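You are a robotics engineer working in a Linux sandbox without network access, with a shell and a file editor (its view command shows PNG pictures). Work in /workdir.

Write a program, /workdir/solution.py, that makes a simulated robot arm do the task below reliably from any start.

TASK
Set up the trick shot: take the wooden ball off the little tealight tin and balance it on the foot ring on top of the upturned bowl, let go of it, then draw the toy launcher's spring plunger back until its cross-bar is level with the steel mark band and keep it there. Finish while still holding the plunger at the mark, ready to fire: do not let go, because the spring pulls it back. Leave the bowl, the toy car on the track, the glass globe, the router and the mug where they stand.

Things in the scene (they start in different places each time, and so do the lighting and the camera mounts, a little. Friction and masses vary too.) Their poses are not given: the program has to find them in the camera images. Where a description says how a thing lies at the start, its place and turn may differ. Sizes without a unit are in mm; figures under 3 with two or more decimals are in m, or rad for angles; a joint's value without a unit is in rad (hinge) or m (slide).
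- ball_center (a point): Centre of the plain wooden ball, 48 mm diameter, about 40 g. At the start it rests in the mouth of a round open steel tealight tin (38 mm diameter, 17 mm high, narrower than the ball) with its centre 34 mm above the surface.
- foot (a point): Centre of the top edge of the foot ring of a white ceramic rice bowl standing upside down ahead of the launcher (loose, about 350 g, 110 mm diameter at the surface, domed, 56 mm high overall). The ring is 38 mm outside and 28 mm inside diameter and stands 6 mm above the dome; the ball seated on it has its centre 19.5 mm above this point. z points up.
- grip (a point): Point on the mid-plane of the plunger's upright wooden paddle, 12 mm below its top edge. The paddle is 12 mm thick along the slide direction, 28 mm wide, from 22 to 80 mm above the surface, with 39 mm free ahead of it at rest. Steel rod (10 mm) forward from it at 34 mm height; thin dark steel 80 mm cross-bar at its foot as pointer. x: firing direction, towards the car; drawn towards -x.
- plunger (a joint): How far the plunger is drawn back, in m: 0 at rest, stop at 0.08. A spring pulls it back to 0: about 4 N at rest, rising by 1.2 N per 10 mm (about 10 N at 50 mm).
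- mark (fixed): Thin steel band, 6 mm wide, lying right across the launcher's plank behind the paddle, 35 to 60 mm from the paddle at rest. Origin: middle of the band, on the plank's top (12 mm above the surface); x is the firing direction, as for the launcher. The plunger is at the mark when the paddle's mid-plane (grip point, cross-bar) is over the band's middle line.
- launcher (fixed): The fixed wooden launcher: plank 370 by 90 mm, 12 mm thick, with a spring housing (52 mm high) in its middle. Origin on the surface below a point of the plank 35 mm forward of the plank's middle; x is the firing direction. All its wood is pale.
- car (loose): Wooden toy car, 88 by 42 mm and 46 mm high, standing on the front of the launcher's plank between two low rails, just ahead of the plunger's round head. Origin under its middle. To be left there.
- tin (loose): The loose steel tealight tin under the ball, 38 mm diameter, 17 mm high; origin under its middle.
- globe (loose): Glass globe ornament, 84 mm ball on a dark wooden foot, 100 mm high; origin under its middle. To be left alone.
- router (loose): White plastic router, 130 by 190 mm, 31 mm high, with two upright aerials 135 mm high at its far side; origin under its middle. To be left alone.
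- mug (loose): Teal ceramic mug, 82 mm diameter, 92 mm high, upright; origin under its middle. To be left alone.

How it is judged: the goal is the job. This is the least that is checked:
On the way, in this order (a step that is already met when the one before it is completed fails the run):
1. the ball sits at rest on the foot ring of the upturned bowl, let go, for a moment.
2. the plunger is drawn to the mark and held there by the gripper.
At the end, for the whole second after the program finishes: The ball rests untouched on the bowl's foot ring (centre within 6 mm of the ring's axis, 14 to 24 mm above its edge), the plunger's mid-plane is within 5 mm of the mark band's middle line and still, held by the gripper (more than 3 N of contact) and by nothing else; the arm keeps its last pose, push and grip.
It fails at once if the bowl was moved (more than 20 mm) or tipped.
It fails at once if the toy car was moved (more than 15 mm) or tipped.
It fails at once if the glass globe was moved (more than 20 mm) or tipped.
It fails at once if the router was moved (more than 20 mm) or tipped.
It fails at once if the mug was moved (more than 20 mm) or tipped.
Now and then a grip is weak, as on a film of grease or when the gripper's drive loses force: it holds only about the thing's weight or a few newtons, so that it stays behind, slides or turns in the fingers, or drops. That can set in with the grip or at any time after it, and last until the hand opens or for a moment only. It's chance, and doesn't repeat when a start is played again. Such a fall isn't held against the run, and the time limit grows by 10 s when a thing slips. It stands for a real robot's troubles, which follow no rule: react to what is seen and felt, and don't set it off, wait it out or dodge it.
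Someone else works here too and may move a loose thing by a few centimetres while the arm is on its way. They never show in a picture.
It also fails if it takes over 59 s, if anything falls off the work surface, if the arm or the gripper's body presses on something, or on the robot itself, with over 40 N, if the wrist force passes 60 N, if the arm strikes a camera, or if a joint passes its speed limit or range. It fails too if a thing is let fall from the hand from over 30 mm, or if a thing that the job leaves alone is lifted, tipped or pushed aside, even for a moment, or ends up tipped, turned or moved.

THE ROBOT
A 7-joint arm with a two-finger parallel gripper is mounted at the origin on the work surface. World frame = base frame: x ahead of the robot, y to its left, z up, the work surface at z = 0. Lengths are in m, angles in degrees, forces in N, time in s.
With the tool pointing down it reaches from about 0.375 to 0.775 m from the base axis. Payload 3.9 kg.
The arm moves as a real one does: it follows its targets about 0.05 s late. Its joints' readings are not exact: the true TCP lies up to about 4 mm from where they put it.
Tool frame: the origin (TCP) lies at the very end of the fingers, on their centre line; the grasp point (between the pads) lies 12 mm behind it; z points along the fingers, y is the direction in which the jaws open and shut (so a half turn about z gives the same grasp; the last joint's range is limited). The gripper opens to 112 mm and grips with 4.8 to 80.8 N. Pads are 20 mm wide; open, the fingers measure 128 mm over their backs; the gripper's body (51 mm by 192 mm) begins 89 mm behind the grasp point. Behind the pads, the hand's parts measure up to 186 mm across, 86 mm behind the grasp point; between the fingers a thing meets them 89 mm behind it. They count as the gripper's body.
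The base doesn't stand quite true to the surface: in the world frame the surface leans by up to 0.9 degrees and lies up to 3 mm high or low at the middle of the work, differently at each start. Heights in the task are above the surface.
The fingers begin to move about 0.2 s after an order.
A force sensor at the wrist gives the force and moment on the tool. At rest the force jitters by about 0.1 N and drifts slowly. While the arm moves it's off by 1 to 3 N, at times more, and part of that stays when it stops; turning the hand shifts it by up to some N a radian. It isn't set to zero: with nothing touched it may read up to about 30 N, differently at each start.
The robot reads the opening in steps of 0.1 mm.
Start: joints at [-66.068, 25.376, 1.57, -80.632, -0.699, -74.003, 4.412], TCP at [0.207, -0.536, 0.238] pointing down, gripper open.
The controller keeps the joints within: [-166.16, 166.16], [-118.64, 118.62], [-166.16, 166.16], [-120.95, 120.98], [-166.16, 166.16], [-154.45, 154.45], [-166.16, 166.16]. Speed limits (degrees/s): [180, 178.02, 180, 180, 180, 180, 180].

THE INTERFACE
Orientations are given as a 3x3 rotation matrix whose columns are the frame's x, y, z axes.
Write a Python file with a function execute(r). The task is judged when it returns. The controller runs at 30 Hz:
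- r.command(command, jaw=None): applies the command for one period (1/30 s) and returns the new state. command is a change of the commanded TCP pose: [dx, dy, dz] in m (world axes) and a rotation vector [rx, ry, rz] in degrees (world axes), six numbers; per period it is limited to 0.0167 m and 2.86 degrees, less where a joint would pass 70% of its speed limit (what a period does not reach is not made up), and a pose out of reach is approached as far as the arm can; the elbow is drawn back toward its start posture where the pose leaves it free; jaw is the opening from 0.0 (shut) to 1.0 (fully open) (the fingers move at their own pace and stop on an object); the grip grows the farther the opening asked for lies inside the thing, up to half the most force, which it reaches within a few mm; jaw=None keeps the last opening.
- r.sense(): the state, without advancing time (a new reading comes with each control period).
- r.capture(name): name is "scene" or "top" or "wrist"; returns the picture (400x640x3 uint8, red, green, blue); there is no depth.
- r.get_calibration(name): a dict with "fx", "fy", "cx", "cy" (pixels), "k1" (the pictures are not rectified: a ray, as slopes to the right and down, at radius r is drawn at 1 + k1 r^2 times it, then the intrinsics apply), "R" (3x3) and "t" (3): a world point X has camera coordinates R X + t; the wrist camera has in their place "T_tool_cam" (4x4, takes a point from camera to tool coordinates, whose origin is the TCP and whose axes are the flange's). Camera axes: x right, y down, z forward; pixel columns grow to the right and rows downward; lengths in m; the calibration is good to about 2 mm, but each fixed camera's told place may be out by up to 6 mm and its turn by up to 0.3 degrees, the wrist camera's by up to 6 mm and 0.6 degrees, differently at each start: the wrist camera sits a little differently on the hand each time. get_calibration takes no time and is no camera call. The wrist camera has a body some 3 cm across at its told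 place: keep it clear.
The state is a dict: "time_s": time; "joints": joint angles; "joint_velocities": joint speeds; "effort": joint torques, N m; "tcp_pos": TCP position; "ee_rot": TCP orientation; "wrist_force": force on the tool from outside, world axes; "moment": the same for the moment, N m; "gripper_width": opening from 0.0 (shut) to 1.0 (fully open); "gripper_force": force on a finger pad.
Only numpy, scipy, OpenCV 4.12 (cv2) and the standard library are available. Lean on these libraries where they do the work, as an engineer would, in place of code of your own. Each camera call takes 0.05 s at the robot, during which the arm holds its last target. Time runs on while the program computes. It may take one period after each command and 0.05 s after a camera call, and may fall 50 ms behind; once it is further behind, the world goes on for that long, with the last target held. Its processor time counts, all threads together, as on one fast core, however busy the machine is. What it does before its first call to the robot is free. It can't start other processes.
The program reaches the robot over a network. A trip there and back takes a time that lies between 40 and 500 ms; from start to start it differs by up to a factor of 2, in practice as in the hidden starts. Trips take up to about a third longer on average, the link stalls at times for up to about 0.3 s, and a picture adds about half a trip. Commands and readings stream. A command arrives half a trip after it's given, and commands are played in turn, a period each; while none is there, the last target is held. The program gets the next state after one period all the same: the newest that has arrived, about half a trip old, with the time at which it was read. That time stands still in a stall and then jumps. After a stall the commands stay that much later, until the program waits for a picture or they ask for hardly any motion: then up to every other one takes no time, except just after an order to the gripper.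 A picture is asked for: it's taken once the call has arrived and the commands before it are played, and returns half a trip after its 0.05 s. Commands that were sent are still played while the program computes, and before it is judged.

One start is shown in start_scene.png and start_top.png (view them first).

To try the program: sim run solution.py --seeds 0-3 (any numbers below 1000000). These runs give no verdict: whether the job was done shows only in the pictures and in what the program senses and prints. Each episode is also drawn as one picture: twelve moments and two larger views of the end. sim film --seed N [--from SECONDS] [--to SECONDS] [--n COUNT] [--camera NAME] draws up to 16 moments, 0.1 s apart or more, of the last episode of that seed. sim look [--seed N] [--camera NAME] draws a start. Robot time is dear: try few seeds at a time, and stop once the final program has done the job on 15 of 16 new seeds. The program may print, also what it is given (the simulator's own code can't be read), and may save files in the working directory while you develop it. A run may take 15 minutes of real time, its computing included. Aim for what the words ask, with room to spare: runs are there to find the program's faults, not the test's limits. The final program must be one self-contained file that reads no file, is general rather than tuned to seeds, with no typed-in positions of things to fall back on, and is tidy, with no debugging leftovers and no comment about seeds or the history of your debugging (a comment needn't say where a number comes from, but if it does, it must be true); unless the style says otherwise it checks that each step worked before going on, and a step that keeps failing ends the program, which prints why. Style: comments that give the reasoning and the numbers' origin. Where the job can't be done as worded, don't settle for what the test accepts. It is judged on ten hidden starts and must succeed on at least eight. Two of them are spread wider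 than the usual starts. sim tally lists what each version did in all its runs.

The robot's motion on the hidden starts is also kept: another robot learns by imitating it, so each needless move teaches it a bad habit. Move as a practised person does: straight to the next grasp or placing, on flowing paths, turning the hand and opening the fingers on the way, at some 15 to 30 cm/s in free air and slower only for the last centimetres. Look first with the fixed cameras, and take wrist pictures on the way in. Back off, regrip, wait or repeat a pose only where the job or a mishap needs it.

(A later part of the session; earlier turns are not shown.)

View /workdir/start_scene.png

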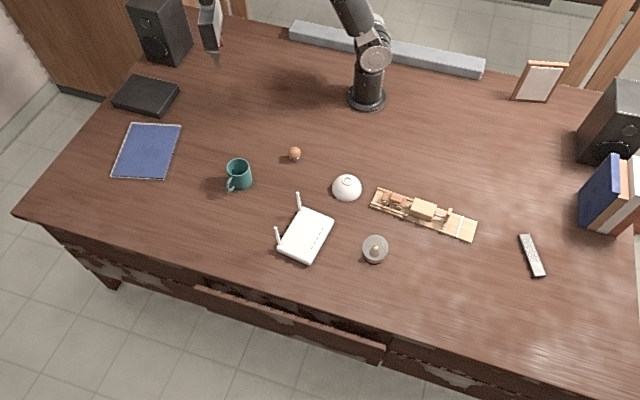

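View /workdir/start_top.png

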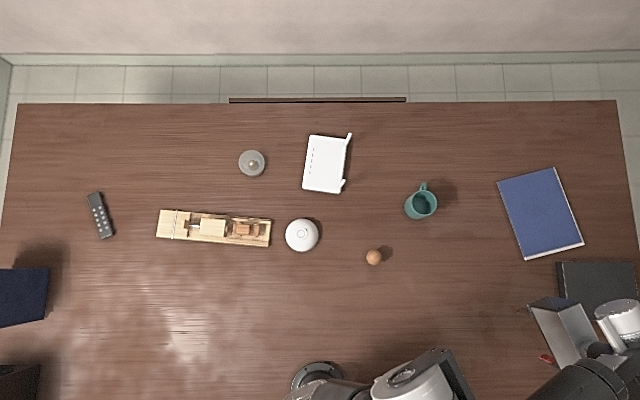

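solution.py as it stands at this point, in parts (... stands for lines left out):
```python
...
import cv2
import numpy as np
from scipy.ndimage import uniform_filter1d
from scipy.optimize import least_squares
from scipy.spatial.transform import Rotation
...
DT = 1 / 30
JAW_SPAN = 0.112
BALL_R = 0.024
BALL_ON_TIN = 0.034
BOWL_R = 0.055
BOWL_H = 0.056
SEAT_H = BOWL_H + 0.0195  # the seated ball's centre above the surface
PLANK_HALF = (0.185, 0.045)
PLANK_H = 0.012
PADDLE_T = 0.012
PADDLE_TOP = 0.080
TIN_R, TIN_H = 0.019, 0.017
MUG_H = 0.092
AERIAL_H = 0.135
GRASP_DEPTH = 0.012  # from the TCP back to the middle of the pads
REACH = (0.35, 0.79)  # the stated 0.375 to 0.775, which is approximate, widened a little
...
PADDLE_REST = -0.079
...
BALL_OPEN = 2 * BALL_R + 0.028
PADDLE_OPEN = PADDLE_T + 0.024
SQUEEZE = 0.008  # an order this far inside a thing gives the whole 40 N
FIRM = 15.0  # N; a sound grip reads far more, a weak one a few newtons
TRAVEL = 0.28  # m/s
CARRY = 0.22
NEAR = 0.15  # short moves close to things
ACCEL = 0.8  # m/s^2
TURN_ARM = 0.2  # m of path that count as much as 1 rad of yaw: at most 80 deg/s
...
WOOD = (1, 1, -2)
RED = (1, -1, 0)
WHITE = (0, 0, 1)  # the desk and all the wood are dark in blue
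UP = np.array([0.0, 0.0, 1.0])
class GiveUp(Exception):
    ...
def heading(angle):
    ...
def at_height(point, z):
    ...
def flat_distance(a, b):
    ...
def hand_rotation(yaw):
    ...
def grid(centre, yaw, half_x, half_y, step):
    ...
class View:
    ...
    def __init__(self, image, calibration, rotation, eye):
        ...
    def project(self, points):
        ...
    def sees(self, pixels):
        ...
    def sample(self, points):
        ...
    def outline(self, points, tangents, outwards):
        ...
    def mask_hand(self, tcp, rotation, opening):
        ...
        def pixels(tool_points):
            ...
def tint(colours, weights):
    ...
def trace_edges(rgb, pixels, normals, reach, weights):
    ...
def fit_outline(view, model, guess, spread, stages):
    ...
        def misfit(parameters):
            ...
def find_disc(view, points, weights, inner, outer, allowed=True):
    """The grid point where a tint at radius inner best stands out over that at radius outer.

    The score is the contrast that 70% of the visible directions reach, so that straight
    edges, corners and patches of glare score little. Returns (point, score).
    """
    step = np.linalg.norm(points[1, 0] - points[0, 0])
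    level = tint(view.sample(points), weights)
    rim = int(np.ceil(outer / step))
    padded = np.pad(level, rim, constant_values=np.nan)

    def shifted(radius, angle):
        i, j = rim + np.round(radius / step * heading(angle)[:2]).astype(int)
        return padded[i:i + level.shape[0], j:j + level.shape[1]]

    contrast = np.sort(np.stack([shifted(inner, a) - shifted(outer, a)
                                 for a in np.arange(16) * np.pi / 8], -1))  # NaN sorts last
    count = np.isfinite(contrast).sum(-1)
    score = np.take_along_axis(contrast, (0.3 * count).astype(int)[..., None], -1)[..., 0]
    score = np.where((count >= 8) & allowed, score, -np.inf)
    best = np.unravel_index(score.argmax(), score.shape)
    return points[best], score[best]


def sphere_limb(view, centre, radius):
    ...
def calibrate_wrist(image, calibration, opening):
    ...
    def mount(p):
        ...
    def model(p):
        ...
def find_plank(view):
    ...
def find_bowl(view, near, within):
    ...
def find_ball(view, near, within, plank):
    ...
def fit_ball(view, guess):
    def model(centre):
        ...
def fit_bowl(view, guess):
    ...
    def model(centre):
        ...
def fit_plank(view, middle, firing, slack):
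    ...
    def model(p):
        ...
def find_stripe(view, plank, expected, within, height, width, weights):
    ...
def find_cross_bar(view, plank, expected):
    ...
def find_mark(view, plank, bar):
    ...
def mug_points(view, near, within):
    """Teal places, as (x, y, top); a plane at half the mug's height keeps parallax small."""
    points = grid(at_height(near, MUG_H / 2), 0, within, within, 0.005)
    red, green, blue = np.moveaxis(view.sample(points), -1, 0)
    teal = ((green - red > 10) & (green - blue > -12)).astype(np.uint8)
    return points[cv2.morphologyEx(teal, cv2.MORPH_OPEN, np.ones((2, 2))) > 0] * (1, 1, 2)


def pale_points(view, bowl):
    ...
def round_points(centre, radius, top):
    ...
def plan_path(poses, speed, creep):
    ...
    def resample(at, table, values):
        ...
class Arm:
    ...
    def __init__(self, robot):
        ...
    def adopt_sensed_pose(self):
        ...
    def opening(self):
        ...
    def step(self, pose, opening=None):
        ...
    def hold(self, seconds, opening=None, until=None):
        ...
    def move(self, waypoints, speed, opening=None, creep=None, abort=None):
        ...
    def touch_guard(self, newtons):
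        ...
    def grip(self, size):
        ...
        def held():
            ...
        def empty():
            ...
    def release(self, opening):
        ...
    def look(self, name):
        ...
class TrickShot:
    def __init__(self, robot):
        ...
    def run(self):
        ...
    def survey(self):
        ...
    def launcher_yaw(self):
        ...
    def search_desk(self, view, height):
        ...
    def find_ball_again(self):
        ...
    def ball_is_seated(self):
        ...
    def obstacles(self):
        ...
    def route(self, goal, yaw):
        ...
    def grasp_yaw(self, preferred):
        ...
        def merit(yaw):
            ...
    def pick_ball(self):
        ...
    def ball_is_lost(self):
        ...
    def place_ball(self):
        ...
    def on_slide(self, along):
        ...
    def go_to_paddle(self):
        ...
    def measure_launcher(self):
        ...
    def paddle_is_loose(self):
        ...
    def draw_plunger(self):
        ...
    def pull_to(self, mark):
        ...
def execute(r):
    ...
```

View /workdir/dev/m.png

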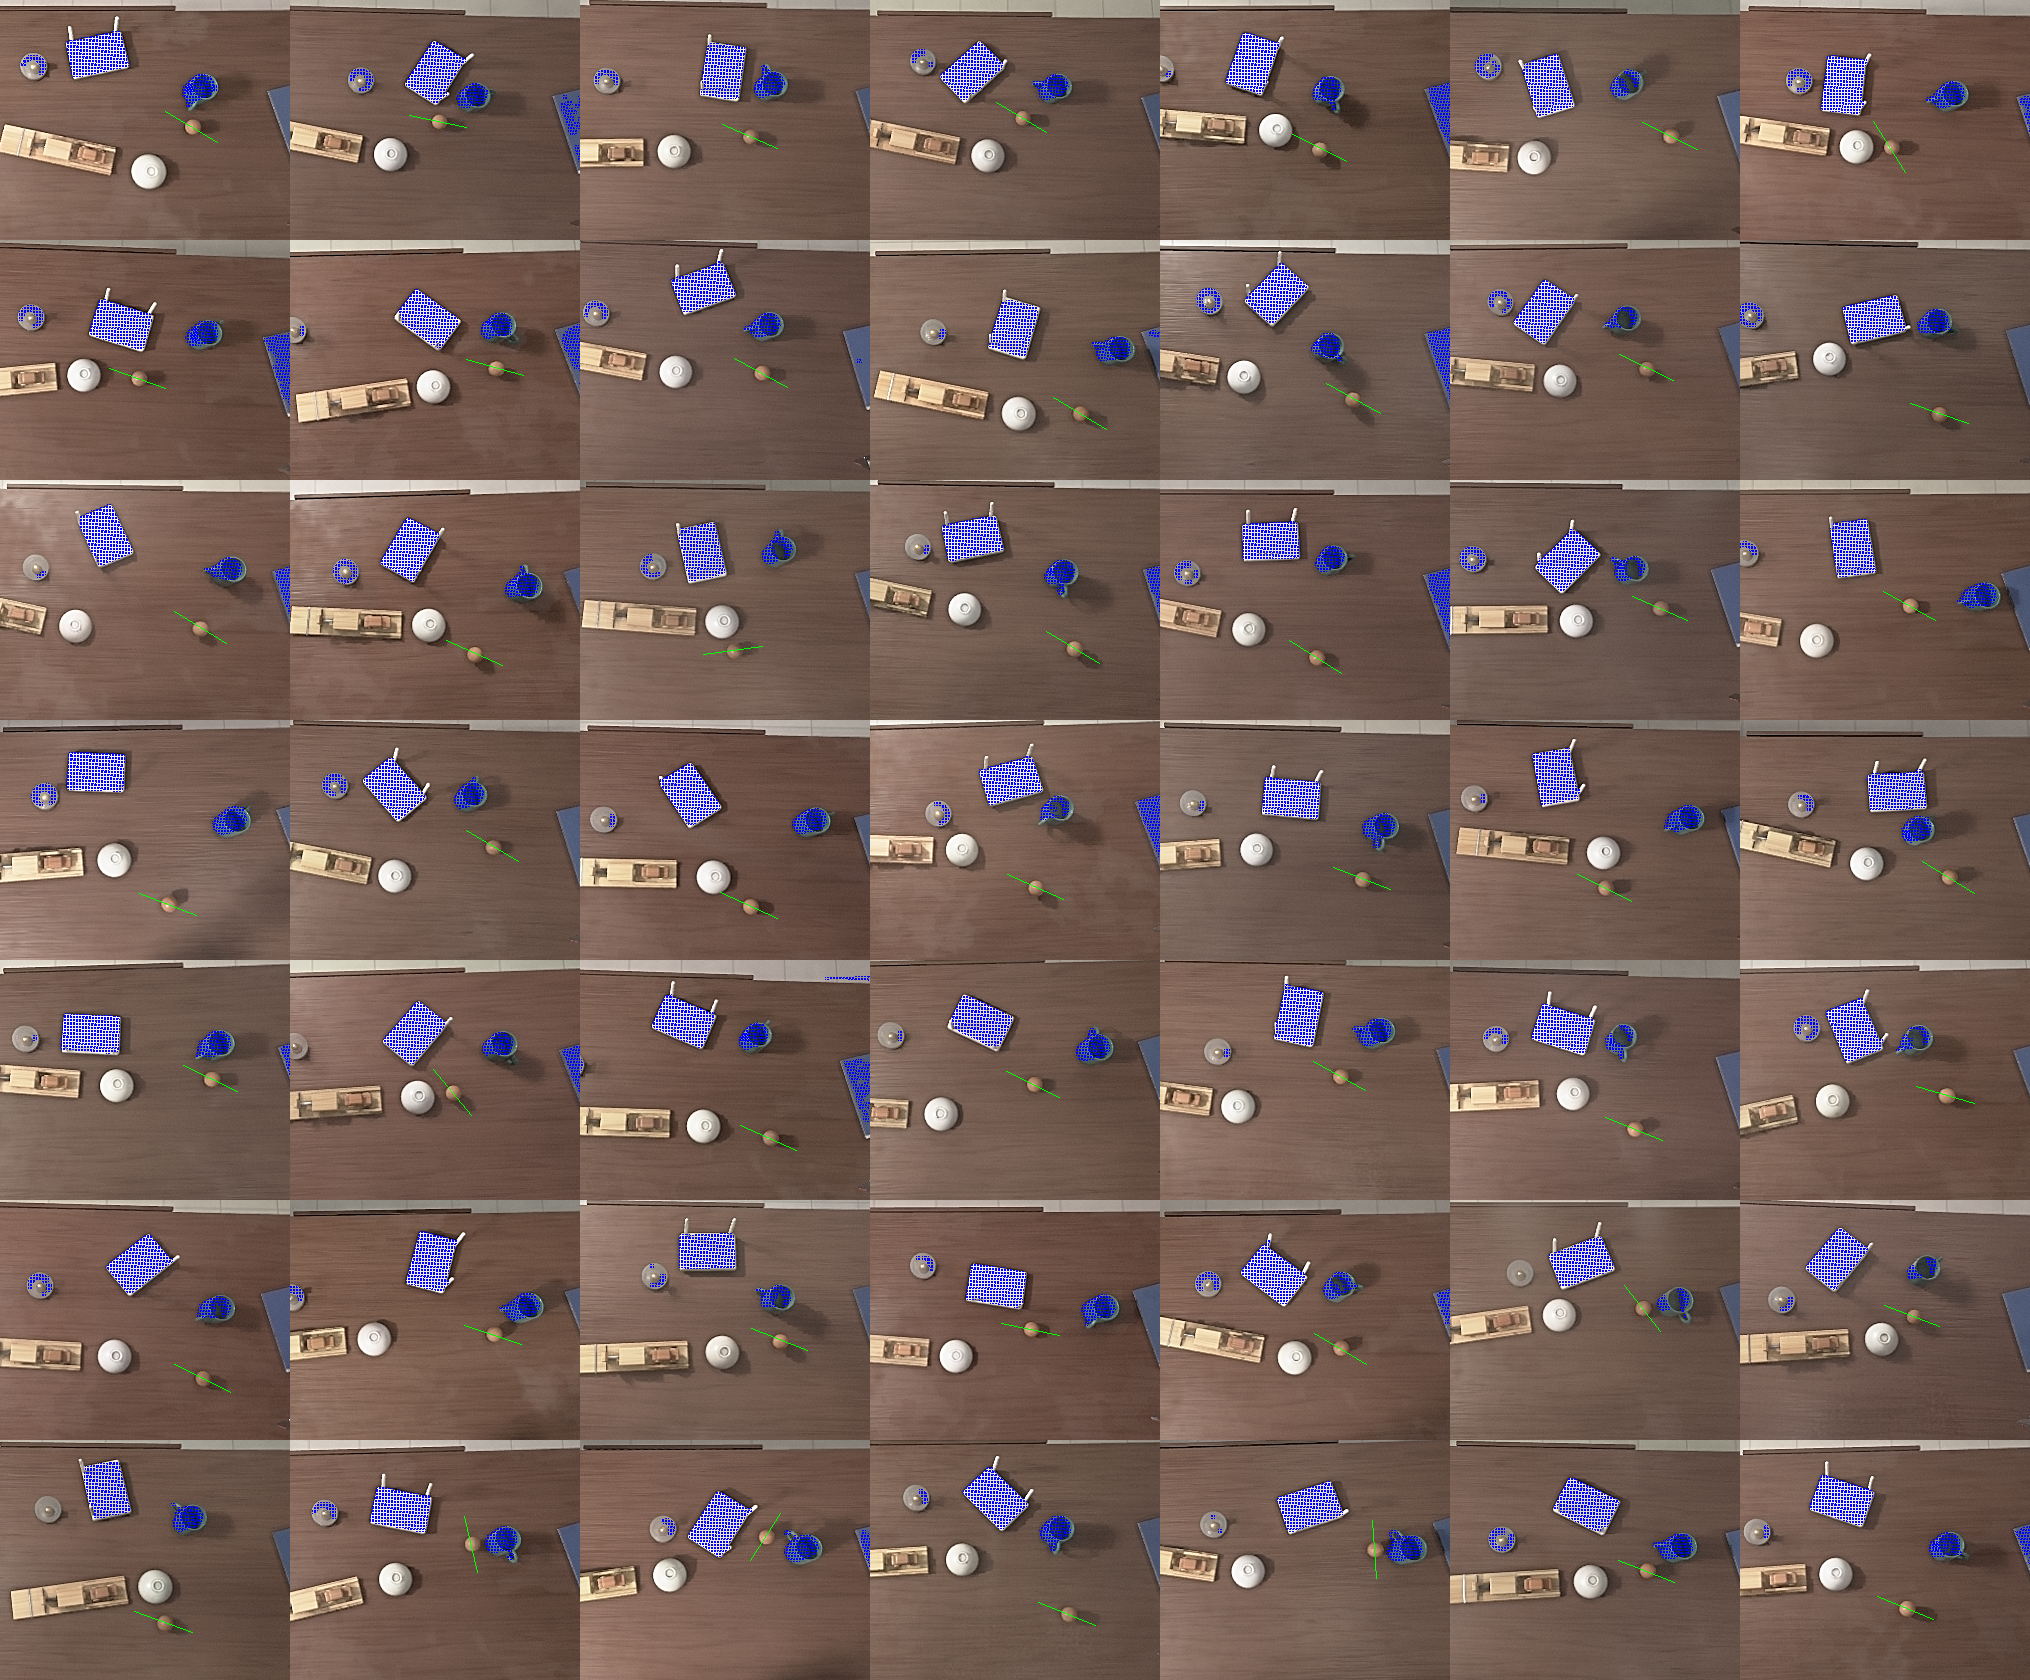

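```bash
cd /workdir; python3 - <<'E'
s=open('solution.py').read()
s=s.replace('''    teal = ((green - red > 10) & (green - blue > -12)).astype(np.uint8)
    return points[cv2.morphologyEx(teal, cv2.MORPH_OPEN, np.ones((2, 2))) > 0] * (1, 1, 2)
''','''    teal = ((green - red > 6) & (green - blue > -12)).astype(np.uint8)
    # The rim and the thin handle blur into the desk: take all within 20 mm that is not brown.
    beside = cv2.dilate(cv2.morphologyEx(teal, cv2.MORPH_OPEN, np.ones((3, 3))), np.ones((9, 9)))
    return points[(beside > 0) & (green - red > -8) & (red < 170)] * (1, 1, 2)
''')
s=s.replace('''    rim = int(np.ceil(outer / step))
''','''    # Raised to the desk's level, or a bit of desk between grey things would stand out too.
    level = np.maximum(level, np.median(level[np.isfinite(level)]) if np.isfinite(level).any() else 0)
    rim = int(np.ceil(outer / step))
''')
open('solution.py','w').write(s)
E
python3 dev/t3.py | cut -c1-75
cat > dev/wrap.py <<'E'
import pickle,os,time as _t
exec(open('/workdir/solution.py').read())
_exec=execute
np.set_printoptions(precision=1,suppress=True,linewidth=200)
class Spy:
    def __init__(s,r): s.r=r; s.pics=[]; s.tr=[]
    def sense(s): return s.r.sense()
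    def get_calibration(s,n): return s.r.get_calibration(n)
    def command(s,c,jaw=None):
        st=s.r.command(c,jaw); s.tr.append((np.array(c),jaw,st)); return st
    def capture(s,n):
        im=s.r.capture(n); s.pics.append(dict(name=n,im=im,s=s.r.sense(),cal=s.r.get_calibration(n))); return im
def _log(name):
    f=globals()[name]
    def g(*a,**k):
        o=f(*a,**k)
        def fm(o):
            if o is None: return None
            if isinstance(o,tuple): return [fm(x) for x in o]
            o=np.asarray(o); return '' if o.ndim>1 else (o*1e3).round(1).tolist()
        print('  %.2f'%SP.sense()['time_s'],name,fm(o)); return o
    globals()[name]=g
for n in 'find_disc fit_ball fit_bowl fit_plank find_stripe'.split(): _log(n)
def hook(): pass
def execute(r):
    global SP
    SP=Spy(r); hook()
    try: _exec(SP)
    finally:
        s=r.sense(); print('end',s['time_s'],s['tcp_pos']*1e3,s['gripper_width']*112,s['gripper_force'])
        k=int(SP.pics[1]['im'].sum())%9973; print('log',k)
        pickle.dump((SP.pics,SP.tr),open('/workdir/data/run_%d.pkl'%k,'wb'))
E
sim run dev/wrap.py --seeds 0-1
```

```text
time 0.18399643898010254
5 [(3, 1.0), (126, 4.0), (61, 4.0)] [-33.2 -23.2 -14. ] [0.238, 0.117, 0.09
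6 [(5, 4.0), (87, 3.0), (56, 3.0)] [-33.2 -18.2 -14. ] [0.238, 0.16, 0.09] 
7 [(5, 5.0), (70, 2.0), (39, 3.0)] [-25.4 -25.4  -2. ] [0.09] [0.081, 0.088
8 [(6, 4.0), (64, 2.0), (49, 3.0)] [-33.2 -33.2 -14. ] [0.09] [0.081, 0.088
9 [(2, 2.0), (87, 3.0), (42, 4.0)] [-28. -28.  -6.] [0.09] [0.081, 0.088, 0
10 [(4, 3.0), (70, 5.0), (55, 3.0)] [-28. -28.  -6.] [0.09] [0.081, 0.088, 
11 [(4, 1.0), (101, 2.0), (38, 5.0)] [-30.6 -60.6 -10. ] [0.09] [0.081, 0.0
12 [(7, 6.0), (105, 1.0), (41, 19.0)] [-20.2 -20.2   6. ] [0.09] [0.081, 0.
13 [(4, 4.0), (97, 4.0), (49, 3.0)] [-17.6 -17.6  10. ] [0.09] [0.081, 0.08
14 [(9, 6.0), (87, 3.0), (60, 2.0)] [-30.6 -30.6 -10. ] [0.09] [0.081, 0.08
15 [(4, 1.0), (82, 2.0), (48, 7.0)] [-33.2 -33.2 -14. ] [0.09] [0.081, 0.08
16 [(2, 1.0), (71, 3.0), (47, 5.0)] [-30.6 -30.6 -10. ] [0.09] [0.081, 0.08
17 [(9, 5.0), (78, 3.0), (35, 3.0)] [-28. -28.  -6.] [0.09] [0.081, 0.088, 
18 [(7, 6.0), (87, 1.0), (40, 14.0)] [-20.2 -20.2   6. ] [0.09] [0.081, 0.0
19 [(2, 0.0), (79, 4.0), (49, 3.0)] [-33.2 -33.2 -14. ] [0.09] [0.081, 0.08
20 [(7, 6.0), (89, 6.0), (51, 4.0)] [-25.4 -25.4  -2. ] [0.09] [0.081, 0.08
21 [(5, 4.0), (96, 3.0), (29, 3.0)] [-28.   2.  -6.] [0.09] [0.081, 0.088, 
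28 [(3, 1.0), (68, 3.0), (50, 7.0)] [-33.2 -33.2 -14. ] [0.09] [0.081, 0.08
29 [(12, 6.0), (81, 3.0), (55, 3.0)] [-33.2 -33.2 -14. ] [0.09] [0.081, 0.0
30 [(7, 5.0), (101, 0.0), (38, 3.0)] [-25.4 -25.4  -2. ] [0.09] [0.081, 0.0
31 [(7, 3.0), (103, 2.0), (53, 3.0)] [-30.6 -30.6 -10. ] [0.09] [0.081, 0.0
32 [(4, 3.0), (109, 1.0), (57, 3.0)] [-22.8 -22.8   2. ] [0.09] [0.081, 0.0
33 [(9, 3.0), (102, 4.0), (44, 3.0)] [-33.2 -33.2 -14. ] [0.09] [0.081, 0.0
34 [(6, 5.0), (114, 2.0), (55, 3.0)] [-25.4 -25.4  -2. ] [0.09] [0.081, 0.0
35 [(4, 3.0), (65, 2.0), (40, 4.0)] [-25.4 -25.4  -2. ] [0.09] [0.081, 0.08
36 [(16, 12.0), (73, 2.0), (52, 19.0)] [-22.8 -22.8   2. ] [0.09] [0.081, 0
37 [(3, 3.0), (101, 3.0), (47, 20.0)] [-28. -28.  -6.] [0.09] [0.081, 0.088
38 [(3, 2.0), (91, 4.0), (54, 4.0)] [-33.2 -33.2 -14. ] [0.09] [0.081, 0.08
39 [(7, 6.0), (95, 1.0), (64, 3.0)] [-28. -23.  -6.] [0.238, 0.117, 0.09] [
40 [(4, 3.0), (78, 3.0), (49, 3.0)] [-22.8 -52.8   2. ] [0.09] [0.081, 0.08
41 [(7, 5.0), (93, 1.0), (32, 4.0)] [-25.4 -25.4  -2. ] [0.09] [0.081, 0.08
42 [(24, 10.0), (85, 2.0), (50, 2.0)] [-28. -28.  -6.] [0.09] [0.081, 0.088
43 [(9, 8.0), (101, 3.0), (57, 3.0)] [-30.6 -30.6 -10. ] [0.09] [0.081, 0.0
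44 [(6, 4.0), (89, 3.0), (63, 2.0)] [-22.8 -22.8   2. ] [0.09] [0.081, 0.08
45 [(6, 4.0), (68, 2.0), (52, 3.0)] [-17.6 -17.6  10. ] [0.09] [0.081, 0.08
46 [(6, 6.0), (88, 3.0), (34, 4.0)] [-28. -28.  -6.] [0.09] [0.081, 0.088, 
47 [(5, 4.0), (91, 4.0), (51, 4.0)] [-20.2 -20.2   6. ] [0.238, 0.117, 0.09
48 [(4, 1.0), (55, 2.0), (52, 5.0)] [-22.8 -22.8   2. ] [0.09] [0.081, 0.08
49 [(9, 6.0), (105, 3.0), (54, 4.0)] [-28. -13.  -6.] [0.09] [0.081, 0.088,
50 [(6, 3.0), (102, 2.0), (44, 4.0)] [-33.2 -33.2 -14. ] [0.09] [0.081, 0.0
51 [(8, 5.0), (101, 4.0), (49, 2.0)] [-20.2 -70.2   6. ] [0.238, 0.117, 0.0
52 [(3, 2.0), (53, 3.0), (42, 4.0)] [-22.8 -22.8   2. ] [0.09] [0.081, 0.08
53 [(6, 5.0), (85, 1.0), (40, 6.0)] [-20.2 -20.2   6. ] [0.09] [0.081, 0.08
54 [(7, 5.0), (82, 2.0), (47, 4.0)] [-15. -75.  14.] [0.238, 0.117, 0.09] [
55 [(6, 4.0), (69, 1.0), (53, 5.0)] [-20.2  54.8   6. ] [0.238, 0.117, 0.09
56 [(10, 6.0), (70, 2.0), (42, 3.0)] [-22.8 -22.8   2. ] [0.09] [0.081, 0.0
57 [(6, 3.0), (92, 1.0), (54, 18.0)] [-30.6 -90.6 -10. ] [0.238, 0.117, 0.0
58 [(3, 1.0), (89, 1.0), (56, 2.0)] [-22.8 -22.8   2. ] [0.238, 0.117, 0.09
59 [(11, 7.0), (70, 2.0), (52, 4.0)] [-22.8 -22.8   2. ] [0.09] [0.081, 0.0
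[ 0.8 -0.7  0.7] [2.7 2.4 2.7] [5.3 6.4 5.4]
seed 0: ran (15.62 s, 0.29 s of it while the program computed)
  peaks (forces smoothed over 0.04 s; joint_speed as a share of its limit): {'wrist_N': 12.84, 'joint_speed': 0.22}
  printed:
      0.41 find_disc [[462.2, 444.4, 12.0], 2664.10009765625]
      0.41 find_disc [[393.8, -190.4, 12.0], 119750.0]
      0.46 find_disc [[536.0, -336.0, 34.0], 59502.0]
      2.69 find_disc [[524.0, -336.0, 34.0], 47562.5]
      2.69 fit_ball [529.0, -345.4, 34.7]
      6.37 fit_ball [394.9, -192.3, 98.3]
      6.37 find_disc [[381.8, -190.4, 5.7], 106351.6015625]
      6.42 fit_bowl [388.7, -201.4, -0.1]
      9.92 find_disc [[396.7, -197.4, 75.4], 69309.6015625]
      10.07 fit_plank [[461.6, 92.3, 14.5], -1782.7]
      10.07 find_stripe -76.0
      10.07 find_stripe -119.5
      12.60 fit_plank [[461.8, 92.2, 12.6], -1783.2]
      12.60 find_stripe -112.5
      14.24 fit_plank [[461.9, 92.0, 12.7], -1782.9]
      14.24 find_stripe -118.9
    Ready to fire: the cross-bar is 0.6 mm from the mark.
    end 14.2417 [486.4 212.1  58.6] 11.806458519179303 40.550633668899536
    log 7014
seed 1: ran (15.65 s, 0.23 s of it while the program computed)
  peaks (forces smoothed over 0.04 s; joint_speed as a share of its limit): {'wrist_N': 11.38, 'joint_speed': 0.16}
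  printed:
      0.36 find_disc [[452.6, 555.6, 12.0], 2513.699951171875]
      0.36 find_disc [[562.4, 101.4, 12.0], 65712.8984375]
      0.41 find_disc [[524.0, -280.0, 34.0], 52593.80078125]
      2.71 find_disc [[524.0, -288.0, 34.0], 65598.6015625]
      2.71 fit_ball [516.5, -292.9, 34.7]
      6.78 fit_ball [563.0, 103.0, 100.2]
      6.78 find_disc [[553.4, 86.4, 5.7], 119231.0]
      6.83 fit_bowl [556.8, 85.3, -4.7]
      10.20 find_disc [[560.8, 97.3, 70.8], 53625.0]
      10.32 fit_plank [[500.5, 360.2, 13.3], -1368.6]
      10.32 find_stripe -82.6
      10.32 find_stripe -133.2
      13.56 fit_plank [[501.1, 360.2, 14.2], -1368.2]
      13.56 find_stripe -130.9
      14.32 fit_plank [[501.1, 360.2, 14.6], -1369.2]
      14.32 find_stripe -135.1
    Ready to fire: the cross-bar is 1.9 mm from the mark.
    end 14.325 [472.9 492.3  57.2] 11.806458519179303 40.40225565433502
    log 2911
seed 0 drawn, picture: /workdir/pics/film_7_0.png
seed 1 drawn, picture: /workdir/pics/film_7_1.png
2 run
```

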